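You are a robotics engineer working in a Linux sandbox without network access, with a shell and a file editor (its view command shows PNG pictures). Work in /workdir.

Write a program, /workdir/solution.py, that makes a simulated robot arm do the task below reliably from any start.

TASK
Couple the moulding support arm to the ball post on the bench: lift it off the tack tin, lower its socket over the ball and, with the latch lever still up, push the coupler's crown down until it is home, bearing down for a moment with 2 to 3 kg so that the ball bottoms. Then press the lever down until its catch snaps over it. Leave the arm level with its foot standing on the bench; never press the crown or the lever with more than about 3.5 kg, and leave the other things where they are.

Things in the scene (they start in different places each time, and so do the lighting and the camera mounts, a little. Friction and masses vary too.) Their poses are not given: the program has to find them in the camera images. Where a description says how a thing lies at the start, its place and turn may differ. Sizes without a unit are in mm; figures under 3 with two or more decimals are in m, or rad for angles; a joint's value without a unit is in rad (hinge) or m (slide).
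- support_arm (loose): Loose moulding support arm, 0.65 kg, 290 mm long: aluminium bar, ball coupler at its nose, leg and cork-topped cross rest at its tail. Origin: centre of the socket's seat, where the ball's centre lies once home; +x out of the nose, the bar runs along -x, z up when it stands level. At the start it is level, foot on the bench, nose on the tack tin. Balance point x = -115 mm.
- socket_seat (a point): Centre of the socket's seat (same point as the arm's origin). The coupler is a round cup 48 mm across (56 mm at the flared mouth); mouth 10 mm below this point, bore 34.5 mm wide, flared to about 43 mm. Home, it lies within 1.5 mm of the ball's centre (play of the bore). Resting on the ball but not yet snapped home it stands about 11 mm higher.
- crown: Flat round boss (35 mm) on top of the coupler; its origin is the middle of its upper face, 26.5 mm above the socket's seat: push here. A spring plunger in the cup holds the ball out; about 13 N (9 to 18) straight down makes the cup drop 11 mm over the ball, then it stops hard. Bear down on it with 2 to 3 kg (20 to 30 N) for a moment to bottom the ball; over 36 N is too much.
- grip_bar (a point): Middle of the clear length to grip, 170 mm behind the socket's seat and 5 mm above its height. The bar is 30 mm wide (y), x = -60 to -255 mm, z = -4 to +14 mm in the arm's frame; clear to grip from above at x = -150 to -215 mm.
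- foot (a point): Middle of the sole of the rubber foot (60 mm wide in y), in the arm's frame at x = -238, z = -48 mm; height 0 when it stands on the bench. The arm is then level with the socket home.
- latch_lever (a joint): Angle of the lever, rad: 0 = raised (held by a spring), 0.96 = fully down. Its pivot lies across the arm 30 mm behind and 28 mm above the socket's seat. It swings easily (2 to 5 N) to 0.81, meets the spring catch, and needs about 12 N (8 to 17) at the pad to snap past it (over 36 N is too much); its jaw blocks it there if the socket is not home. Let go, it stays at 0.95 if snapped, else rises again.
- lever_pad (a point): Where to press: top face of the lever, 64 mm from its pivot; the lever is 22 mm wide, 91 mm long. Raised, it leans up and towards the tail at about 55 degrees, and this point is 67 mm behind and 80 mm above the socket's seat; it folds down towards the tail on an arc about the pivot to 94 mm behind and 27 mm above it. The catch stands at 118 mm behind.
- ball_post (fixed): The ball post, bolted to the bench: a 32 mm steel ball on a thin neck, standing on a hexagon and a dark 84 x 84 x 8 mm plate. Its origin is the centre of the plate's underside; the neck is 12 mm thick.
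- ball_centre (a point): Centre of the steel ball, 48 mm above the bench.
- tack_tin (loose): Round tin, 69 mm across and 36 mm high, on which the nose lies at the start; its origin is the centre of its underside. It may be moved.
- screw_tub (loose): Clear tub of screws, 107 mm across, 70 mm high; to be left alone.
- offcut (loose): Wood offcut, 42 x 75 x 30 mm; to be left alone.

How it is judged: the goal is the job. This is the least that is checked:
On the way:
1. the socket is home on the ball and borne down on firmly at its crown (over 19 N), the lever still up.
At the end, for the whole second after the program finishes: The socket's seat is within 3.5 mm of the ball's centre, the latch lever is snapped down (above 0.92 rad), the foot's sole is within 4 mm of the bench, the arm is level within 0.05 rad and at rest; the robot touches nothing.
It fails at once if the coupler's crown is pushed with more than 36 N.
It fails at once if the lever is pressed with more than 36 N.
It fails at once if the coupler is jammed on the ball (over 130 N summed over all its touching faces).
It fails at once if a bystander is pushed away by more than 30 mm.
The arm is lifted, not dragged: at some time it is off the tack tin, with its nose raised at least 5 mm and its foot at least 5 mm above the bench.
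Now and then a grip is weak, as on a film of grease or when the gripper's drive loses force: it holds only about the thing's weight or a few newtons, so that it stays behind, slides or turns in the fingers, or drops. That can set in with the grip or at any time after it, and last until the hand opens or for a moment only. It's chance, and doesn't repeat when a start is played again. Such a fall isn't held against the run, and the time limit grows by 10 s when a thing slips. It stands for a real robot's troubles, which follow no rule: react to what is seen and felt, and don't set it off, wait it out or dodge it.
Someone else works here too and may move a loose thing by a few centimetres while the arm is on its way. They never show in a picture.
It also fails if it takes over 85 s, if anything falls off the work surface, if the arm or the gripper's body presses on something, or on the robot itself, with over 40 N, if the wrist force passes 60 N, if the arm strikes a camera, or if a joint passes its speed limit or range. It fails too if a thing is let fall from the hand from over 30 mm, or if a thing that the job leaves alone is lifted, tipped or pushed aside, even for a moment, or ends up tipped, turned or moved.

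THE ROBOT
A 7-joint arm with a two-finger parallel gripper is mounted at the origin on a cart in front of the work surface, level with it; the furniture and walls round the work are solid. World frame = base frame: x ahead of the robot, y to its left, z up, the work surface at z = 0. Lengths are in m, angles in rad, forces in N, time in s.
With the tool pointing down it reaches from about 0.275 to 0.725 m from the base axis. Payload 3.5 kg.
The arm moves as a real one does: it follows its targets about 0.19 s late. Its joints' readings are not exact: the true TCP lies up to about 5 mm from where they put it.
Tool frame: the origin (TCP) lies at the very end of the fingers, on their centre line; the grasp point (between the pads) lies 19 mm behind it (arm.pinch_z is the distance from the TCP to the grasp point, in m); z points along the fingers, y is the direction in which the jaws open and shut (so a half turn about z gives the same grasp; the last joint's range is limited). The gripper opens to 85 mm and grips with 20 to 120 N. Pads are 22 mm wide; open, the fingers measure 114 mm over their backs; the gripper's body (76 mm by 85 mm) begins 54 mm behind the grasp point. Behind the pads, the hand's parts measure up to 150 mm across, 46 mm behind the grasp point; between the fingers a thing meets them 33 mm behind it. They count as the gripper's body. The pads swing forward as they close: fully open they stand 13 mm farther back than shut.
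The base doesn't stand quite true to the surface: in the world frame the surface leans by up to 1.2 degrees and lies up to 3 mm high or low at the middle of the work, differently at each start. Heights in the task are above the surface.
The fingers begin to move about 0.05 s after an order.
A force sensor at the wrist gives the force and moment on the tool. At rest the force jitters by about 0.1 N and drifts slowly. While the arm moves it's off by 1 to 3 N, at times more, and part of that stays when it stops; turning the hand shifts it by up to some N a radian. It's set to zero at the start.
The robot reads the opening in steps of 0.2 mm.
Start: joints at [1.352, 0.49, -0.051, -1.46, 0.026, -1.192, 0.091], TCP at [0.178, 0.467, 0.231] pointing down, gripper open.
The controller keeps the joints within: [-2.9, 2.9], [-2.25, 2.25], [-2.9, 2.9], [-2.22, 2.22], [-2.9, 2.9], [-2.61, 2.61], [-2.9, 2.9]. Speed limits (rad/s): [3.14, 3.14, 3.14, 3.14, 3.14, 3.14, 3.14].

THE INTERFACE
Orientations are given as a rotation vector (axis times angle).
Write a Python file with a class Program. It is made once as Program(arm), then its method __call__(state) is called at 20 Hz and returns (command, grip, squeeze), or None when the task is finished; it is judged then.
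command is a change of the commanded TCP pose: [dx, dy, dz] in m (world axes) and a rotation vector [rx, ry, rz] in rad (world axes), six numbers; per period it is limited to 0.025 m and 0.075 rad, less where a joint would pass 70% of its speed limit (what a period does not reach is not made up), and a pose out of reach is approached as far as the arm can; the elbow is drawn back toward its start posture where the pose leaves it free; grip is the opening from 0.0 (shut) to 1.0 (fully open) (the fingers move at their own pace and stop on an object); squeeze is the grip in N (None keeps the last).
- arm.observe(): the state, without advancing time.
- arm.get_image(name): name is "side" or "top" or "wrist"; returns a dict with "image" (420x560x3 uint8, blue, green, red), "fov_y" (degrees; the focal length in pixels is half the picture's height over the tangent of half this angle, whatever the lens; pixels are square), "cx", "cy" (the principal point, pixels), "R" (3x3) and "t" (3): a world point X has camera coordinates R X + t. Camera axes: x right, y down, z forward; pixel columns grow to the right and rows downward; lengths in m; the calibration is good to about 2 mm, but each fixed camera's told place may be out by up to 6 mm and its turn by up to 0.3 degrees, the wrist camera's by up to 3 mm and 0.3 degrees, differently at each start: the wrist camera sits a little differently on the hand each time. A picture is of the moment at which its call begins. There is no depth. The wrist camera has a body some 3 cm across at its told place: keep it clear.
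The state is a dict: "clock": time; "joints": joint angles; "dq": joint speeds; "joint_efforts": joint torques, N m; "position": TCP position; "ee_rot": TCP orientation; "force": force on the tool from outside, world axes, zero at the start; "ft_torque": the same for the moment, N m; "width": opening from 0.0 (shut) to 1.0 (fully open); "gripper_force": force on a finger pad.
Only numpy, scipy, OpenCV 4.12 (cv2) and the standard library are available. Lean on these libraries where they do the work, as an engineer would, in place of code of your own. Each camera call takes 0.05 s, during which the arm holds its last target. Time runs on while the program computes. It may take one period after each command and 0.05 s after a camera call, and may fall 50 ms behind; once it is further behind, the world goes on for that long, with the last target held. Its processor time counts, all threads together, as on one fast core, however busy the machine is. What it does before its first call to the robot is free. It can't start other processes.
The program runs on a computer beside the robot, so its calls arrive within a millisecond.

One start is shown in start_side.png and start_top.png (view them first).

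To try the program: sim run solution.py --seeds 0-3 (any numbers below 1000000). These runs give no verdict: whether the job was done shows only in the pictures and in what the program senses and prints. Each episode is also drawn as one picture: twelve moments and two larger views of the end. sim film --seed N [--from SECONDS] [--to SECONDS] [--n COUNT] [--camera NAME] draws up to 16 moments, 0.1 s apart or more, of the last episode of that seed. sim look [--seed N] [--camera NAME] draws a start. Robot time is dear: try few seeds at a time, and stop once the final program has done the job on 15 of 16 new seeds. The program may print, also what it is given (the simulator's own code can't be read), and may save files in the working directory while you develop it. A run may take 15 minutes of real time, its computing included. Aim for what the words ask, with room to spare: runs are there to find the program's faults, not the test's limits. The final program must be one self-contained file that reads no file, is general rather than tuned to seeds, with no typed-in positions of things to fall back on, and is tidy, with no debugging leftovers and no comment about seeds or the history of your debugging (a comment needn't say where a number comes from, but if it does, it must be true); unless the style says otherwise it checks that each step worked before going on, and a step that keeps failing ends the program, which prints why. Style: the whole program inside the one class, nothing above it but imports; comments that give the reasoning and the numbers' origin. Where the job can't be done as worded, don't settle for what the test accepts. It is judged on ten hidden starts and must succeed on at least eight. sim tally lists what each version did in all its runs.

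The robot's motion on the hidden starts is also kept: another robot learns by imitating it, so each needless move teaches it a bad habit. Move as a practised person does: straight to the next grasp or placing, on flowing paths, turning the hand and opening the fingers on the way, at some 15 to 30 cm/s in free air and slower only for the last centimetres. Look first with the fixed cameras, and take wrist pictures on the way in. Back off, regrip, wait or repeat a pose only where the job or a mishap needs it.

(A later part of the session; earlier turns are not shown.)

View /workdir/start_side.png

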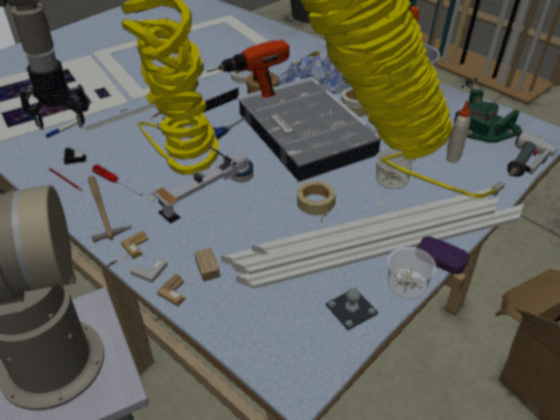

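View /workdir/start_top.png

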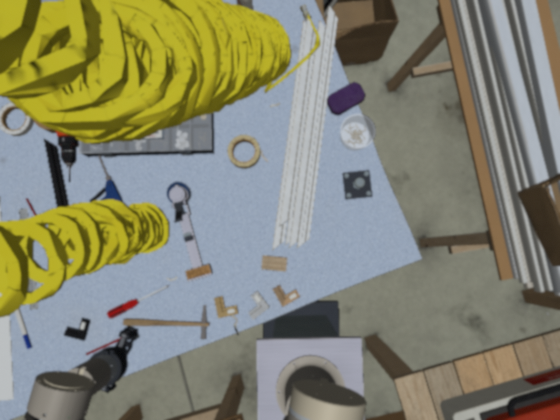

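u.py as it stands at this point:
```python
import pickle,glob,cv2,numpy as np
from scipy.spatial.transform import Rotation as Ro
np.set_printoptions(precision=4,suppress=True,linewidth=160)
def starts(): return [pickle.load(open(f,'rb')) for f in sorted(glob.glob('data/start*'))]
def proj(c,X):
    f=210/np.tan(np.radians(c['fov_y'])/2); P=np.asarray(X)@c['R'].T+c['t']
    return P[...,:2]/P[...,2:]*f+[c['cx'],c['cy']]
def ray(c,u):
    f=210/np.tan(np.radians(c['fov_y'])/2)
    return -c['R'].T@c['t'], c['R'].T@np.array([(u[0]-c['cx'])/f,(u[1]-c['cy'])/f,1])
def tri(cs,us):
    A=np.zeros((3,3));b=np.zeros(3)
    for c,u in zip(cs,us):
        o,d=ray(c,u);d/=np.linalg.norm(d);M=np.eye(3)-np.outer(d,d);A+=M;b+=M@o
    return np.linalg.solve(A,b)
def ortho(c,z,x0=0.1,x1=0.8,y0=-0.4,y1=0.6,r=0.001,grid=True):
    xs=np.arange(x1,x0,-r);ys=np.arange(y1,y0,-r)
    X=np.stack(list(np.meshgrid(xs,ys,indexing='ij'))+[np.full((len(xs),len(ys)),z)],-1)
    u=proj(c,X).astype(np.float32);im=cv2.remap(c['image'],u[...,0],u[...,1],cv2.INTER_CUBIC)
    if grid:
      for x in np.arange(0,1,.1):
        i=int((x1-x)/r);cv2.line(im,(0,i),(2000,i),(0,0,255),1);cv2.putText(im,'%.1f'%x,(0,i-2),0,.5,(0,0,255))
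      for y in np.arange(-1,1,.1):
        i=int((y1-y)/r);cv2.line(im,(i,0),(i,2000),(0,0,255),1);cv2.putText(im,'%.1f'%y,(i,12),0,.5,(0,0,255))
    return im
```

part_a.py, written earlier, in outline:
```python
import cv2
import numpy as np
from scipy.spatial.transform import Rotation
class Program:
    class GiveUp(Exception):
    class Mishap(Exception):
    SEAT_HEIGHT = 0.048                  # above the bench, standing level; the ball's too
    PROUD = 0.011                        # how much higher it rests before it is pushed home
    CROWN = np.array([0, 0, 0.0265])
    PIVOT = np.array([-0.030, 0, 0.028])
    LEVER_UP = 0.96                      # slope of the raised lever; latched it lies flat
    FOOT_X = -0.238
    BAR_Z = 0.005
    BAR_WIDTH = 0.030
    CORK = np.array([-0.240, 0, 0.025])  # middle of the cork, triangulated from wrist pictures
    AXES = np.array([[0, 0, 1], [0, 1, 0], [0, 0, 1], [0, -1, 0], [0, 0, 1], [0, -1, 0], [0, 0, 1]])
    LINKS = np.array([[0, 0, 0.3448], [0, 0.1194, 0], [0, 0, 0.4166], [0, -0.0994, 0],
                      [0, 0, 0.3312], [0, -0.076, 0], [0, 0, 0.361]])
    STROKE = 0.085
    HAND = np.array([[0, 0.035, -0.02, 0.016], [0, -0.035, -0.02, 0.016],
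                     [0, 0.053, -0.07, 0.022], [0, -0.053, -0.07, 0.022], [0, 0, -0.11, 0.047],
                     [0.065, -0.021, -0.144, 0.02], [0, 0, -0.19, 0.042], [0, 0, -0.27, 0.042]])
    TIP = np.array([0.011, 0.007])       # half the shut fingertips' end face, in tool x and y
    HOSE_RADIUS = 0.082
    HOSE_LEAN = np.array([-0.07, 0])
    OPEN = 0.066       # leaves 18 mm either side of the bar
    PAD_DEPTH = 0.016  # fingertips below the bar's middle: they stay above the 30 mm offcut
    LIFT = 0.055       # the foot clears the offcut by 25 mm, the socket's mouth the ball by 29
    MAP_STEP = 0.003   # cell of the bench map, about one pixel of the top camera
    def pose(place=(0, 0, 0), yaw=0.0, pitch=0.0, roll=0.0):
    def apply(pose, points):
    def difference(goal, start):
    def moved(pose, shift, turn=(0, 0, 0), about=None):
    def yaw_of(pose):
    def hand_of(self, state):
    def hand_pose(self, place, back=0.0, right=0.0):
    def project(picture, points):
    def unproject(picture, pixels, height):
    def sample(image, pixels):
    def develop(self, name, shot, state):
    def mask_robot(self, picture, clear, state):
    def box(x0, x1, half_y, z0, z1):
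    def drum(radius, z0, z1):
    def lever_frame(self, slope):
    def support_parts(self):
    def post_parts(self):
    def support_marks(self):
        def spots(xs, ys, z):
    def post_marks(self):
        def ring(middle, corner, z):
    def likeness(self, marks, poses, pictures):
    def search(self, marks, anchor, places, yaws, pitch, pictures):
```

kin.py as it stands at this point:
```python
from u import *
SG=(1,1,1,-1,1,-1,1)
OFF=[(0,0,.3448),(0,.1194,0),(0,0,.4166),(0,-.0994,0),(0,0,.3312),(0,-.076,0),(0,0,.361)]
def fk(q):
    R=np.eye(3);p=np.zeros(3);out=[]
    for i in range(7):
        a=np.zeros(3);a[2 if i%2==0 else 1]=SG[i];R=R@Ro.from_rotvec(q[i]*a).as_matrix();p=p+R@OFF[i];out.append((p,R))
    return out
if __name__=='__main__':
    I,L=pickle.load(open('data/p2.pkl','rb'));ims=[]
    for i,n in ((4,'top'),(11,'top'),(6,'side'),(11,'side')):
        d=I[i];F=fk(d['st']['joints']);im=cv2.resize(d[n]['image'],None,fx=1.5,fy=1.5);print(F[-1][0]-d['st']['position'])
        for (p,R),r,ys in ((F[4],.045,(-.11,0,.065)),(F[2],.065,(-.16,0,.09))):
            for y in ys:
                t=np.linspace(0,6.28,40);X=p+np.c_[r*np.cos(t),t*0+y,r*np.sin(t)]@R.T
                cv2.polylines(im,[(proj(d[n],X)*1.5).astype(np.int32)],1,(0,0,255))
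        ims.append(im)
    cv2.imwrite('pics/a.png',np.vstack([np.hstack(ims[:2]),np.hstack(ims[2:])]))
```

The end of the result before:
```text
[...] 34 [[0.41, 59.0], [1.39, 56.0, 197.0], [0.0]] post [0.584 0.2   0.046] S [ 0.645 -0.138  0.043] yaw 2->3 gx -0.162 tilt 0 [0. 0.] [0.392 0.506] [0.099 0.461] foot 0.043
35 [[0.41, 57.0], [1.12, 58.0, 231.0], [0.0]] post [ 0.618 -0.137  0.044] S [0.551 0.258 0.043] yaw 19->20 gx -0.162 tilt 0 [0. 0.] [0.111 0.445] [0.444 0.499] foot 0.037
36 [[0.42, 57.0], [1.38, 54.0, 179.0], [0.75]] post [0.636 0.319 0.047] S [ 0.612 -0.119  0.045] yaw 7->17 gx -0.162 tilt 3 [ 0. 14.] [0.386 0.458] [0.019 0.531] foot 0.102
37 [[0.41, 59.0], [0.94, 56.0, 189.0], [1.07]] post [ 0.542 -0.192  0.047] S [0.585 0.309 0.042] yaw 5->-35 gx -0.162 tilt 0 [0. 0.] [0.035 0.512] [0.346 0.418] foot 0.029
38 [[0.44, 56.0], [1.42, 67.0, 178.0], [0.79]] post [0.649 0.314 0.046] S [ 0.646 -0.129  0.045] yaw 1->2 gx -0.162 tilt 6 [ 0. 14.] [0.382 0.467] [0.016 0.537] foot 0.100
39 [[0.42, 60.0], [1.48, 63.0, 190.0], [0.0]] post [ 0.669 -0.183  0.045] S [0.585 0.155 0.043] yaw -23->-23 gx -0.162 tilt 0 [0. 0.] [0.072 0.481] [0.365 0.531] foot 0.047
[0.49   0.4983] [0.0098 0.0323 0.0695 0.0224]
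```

View /workdir/pics/b.png

```bash
cd /workdir; cat > t2.py <<'E'
from u import *
from part_a import Program
import time
I,L=pickle.load(open('data/p2.pkl','rb'));d=starts()[1]
P=Program();pics=[P.develop(n,d[n],d['st']) for n in('top','side')];P.first_pictures=pics;P.find_post();S=P.find_support(pics)
def show(P,parts,S,shot,pic,k=3,pad=25):
    pts,mis,g=P.edge_misses(parts,S,pic,.002);_,nr,_=P.outline(parts,S,pic);u=P.project(pic,pts)
    im=np.clip(shot['image']*1.6,0,255).astype(np.uint8);im[pic['clear']==0]//=2;im=cv2.resize(im,None,fx=k,fy=k,interpolation=2)
    for a,n,m in zip(u,nr,mis):
        cv2.circle(im,((a+.5)*k).astype(int),1,(0,0,255),-1)
        if m==m: cv2.circle(im,((a+n*m+.5)*k).astype(int),1,(0,255,0),-1)
    lo=np.maximum(u.min(0)-pad,0).astype(int)*k;hi=(u.max(0)+pad).astype(int)*k
    return im[lo[1]:hi[1],lo[0]:hi[0]]
def row(ims):
    h=max(i.shape[0] for i in ims);return np.hstack([np.pad(i,((0,h-i.shape[0]),(0,4),(0,0))) for i in ims])
if __name__=='__main__':
  ims=[]
  for i in (0,1,2,3,4,5,8):
    w=P.develop('wrist',I[i]['wrist'],I[i]['st']);t=time.process_time()
    (S2,),n=P.at_once(P.fit((P.support_parts(),S,P.CORK/2,P.STANDING,[w])));print(i,S2[:3,3],P.apply(S2,np.array([[-.16,0,0]])),Ro.from_matrix(S2[:3,:3]).as_euler('ZYX'),n,time.process_time()-t)
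    if i in(1,2,3,5): ims.append(show(P,P.support_parts(),S2,I[i]['wrist'],w))
  for i in (8,9,10,11):
    w=P.develop('wrist',I[i]['wrist'],I[i]['st']);(S2,),n=P.at_once(P.fit(P.post_thing()[:4]+([w],)));print('post',S2[:3,3],P.post[:3,3],n)
  cv2.imwrite('pics/a.png',row(ims))
  cv2.imwrite('pics/c.png',row([show(P,P.support_parts(),S,d[n],p,6,12) for n,p in zip(('top','side'),pics)]+[show(P,P.post_parts(),P.post,d[n],p,6,12) for n,p in zip(('top','side'),pics)]))
E
python3 t2.py
```

View /workdir/pics/a.png

View /workdir/pics/c.png

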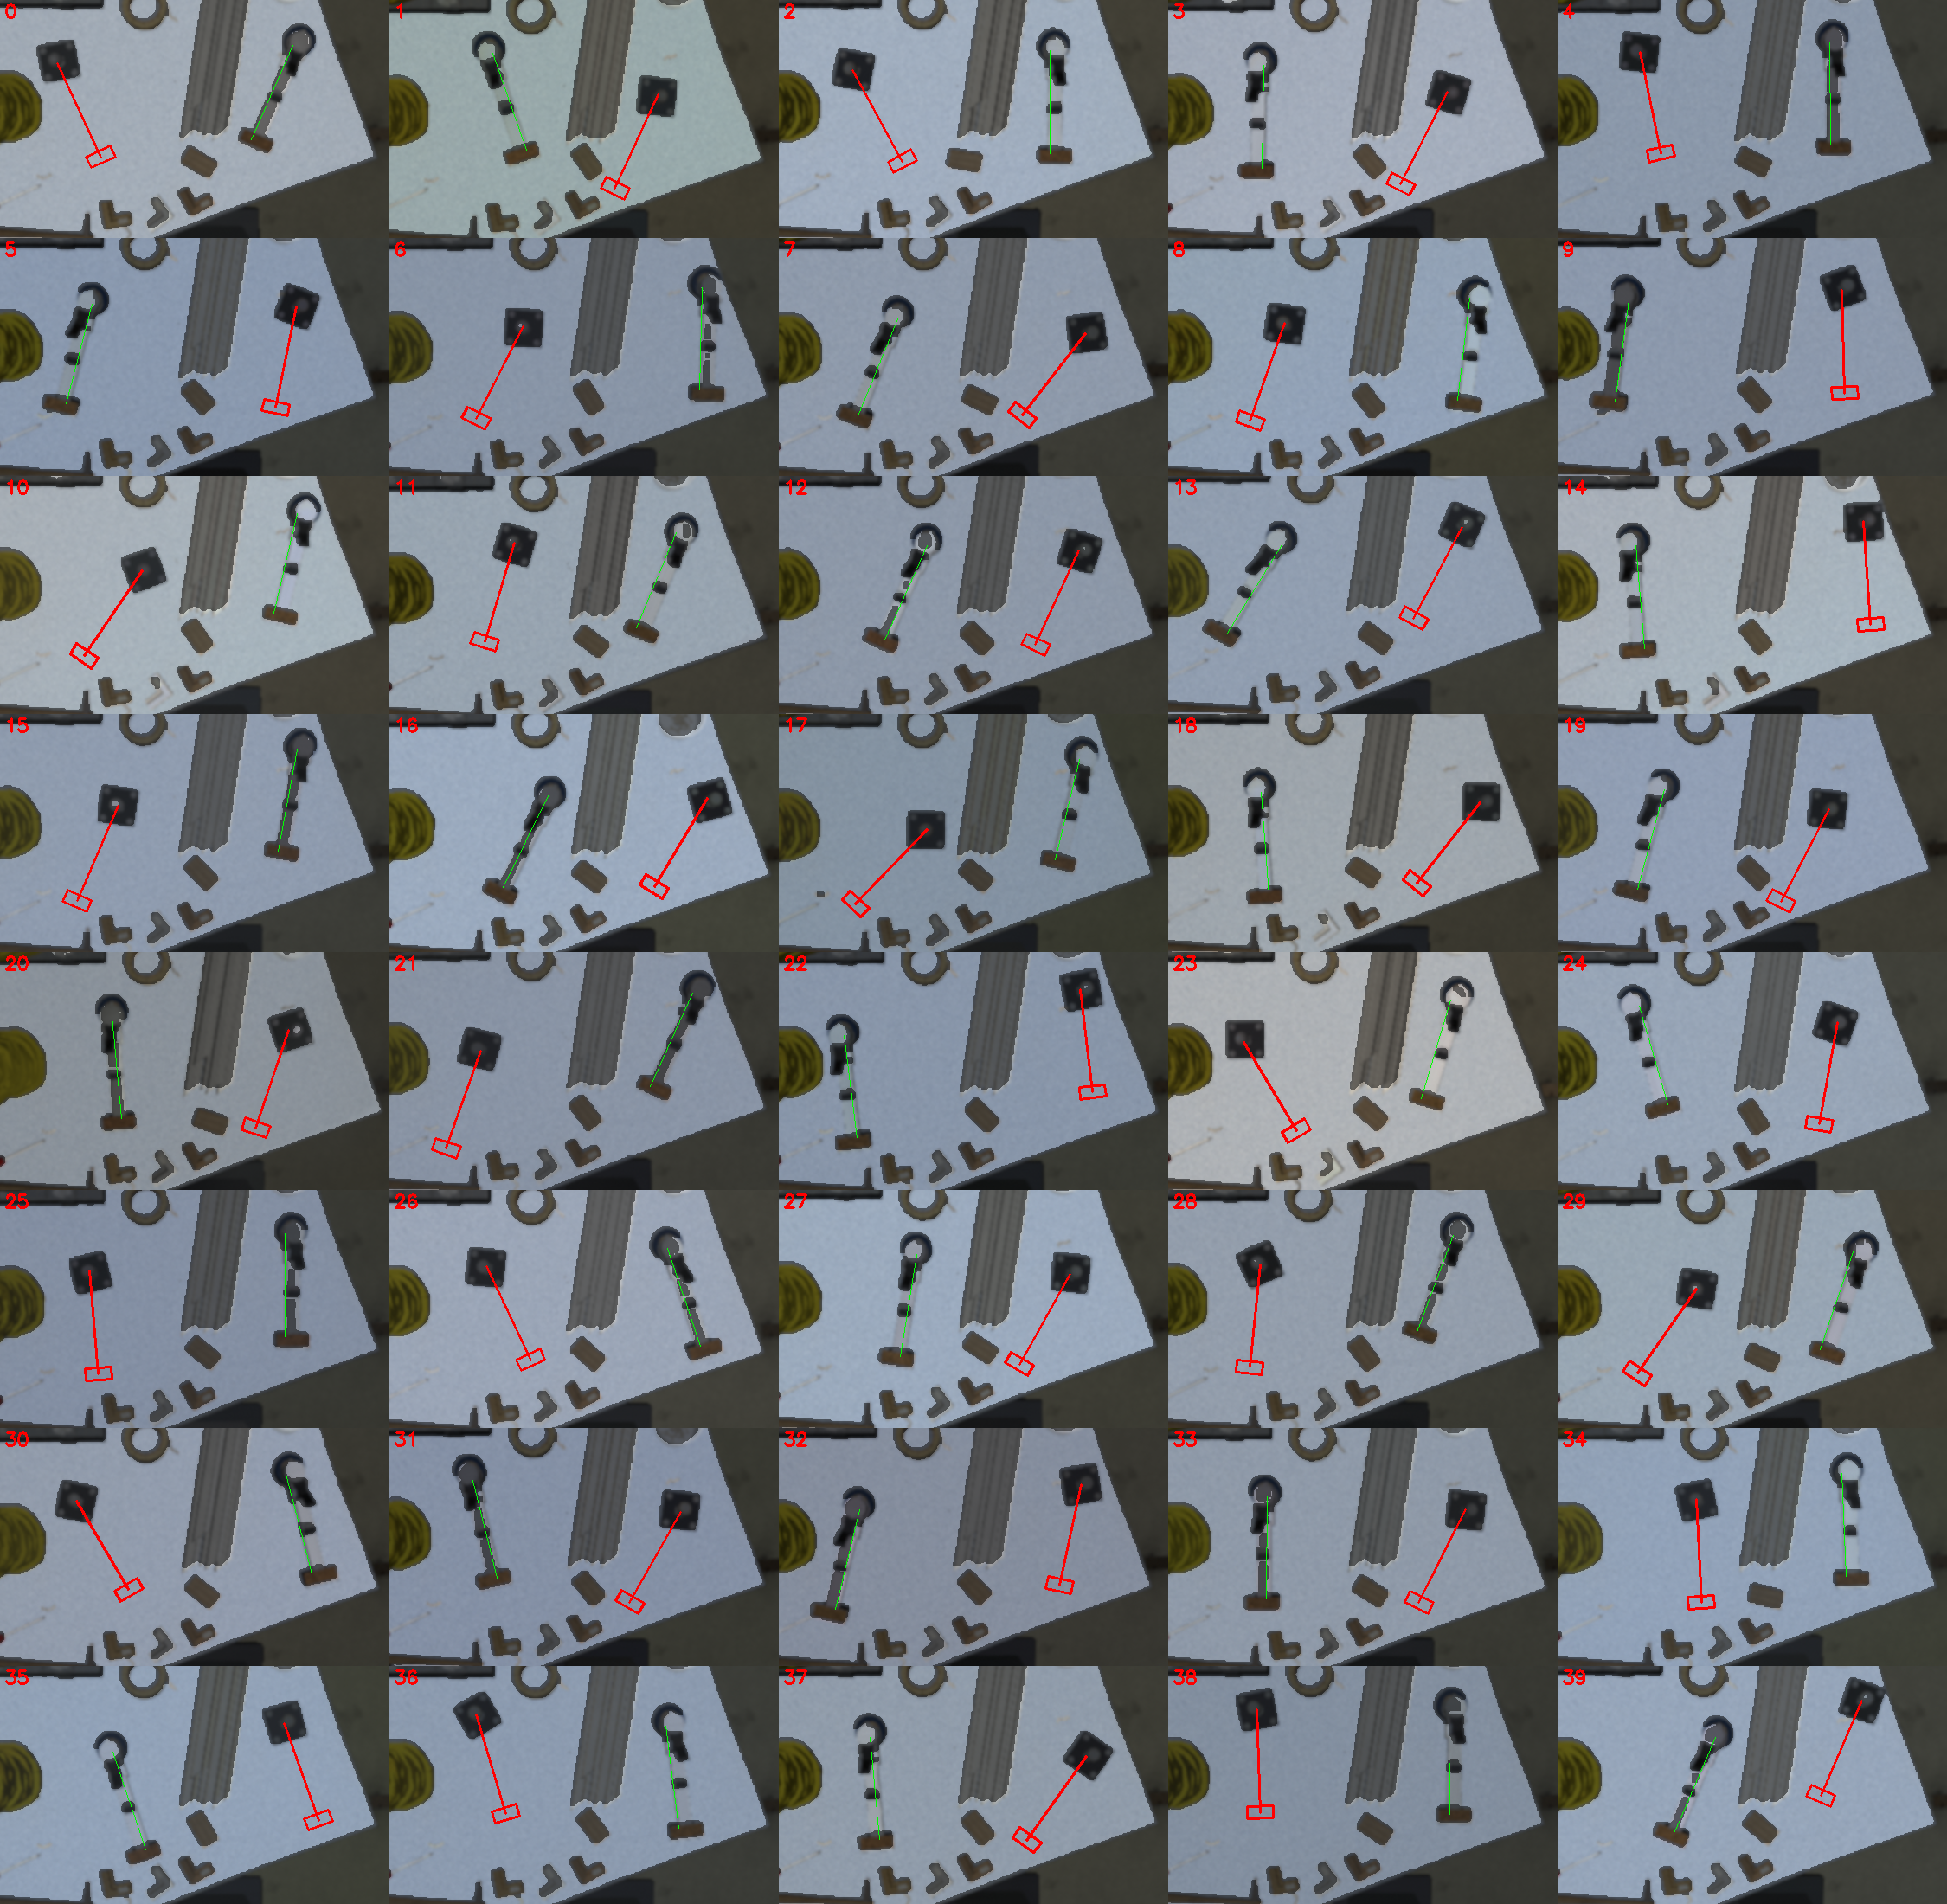

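```text
post 0.37560651637613773 60
support 1.1699153720401227 59 208
0 [0.6331 0.2777 0.0397] [[0.4818 0.2258 0.0419]] [ 0.33    0.014  -0.0067] [56] 0.0076544530000000055
1 [0.6306 0.277  0.0373] [[0.4794 0.2247 0.0383]] [0.3335 0.0065 0.0057] [59] 0.007812141999999911
2 [0.6272 0.2775 0.0468] [[0.4763 0.2244 0.0465]] [ 0.3382 -0.0014  0.0029] [36] 0.005953150000000074
3 [0.628  0.2785 0.0408] [[0.4769 0.2258 0.0424]] [0.3355 0.01   0.0025] [60] 0.006225520999999956
4 [0.6231 0.2779 0.0414] [[0.4725 0.224  0.0431]] [0.3436 0.0103 0.0016] [23] 0.00558610699999984
5 [0.6247 0.2803 0.0375] [[0.4747 0.2248 0.0387]] [0.3547 0.0075 0.0026] [37] 0.005705096000000021
8 [0.625  0.2814 0.0377] [[0.4745 0.2272 0.0382]] [ 0.3457  0.0032 -0.0006] [30] 0.005586359999999901
post [ 0.533  -0.1103  0.045 ] [ 0.5309 -0.1016  0.0438] [27]
post [ 0.5307 -0.1075  0.0472] [ 0.5309 -0.1016  0.0438] [32]
post [ 0.5301 -0.107   0.0462] [ 0.5309 -0.1016  0.0438] [32]
post [ 0.5297 -0.1076  0.0465] [ 0.5309 -0.1016  0.0438] [22]
```

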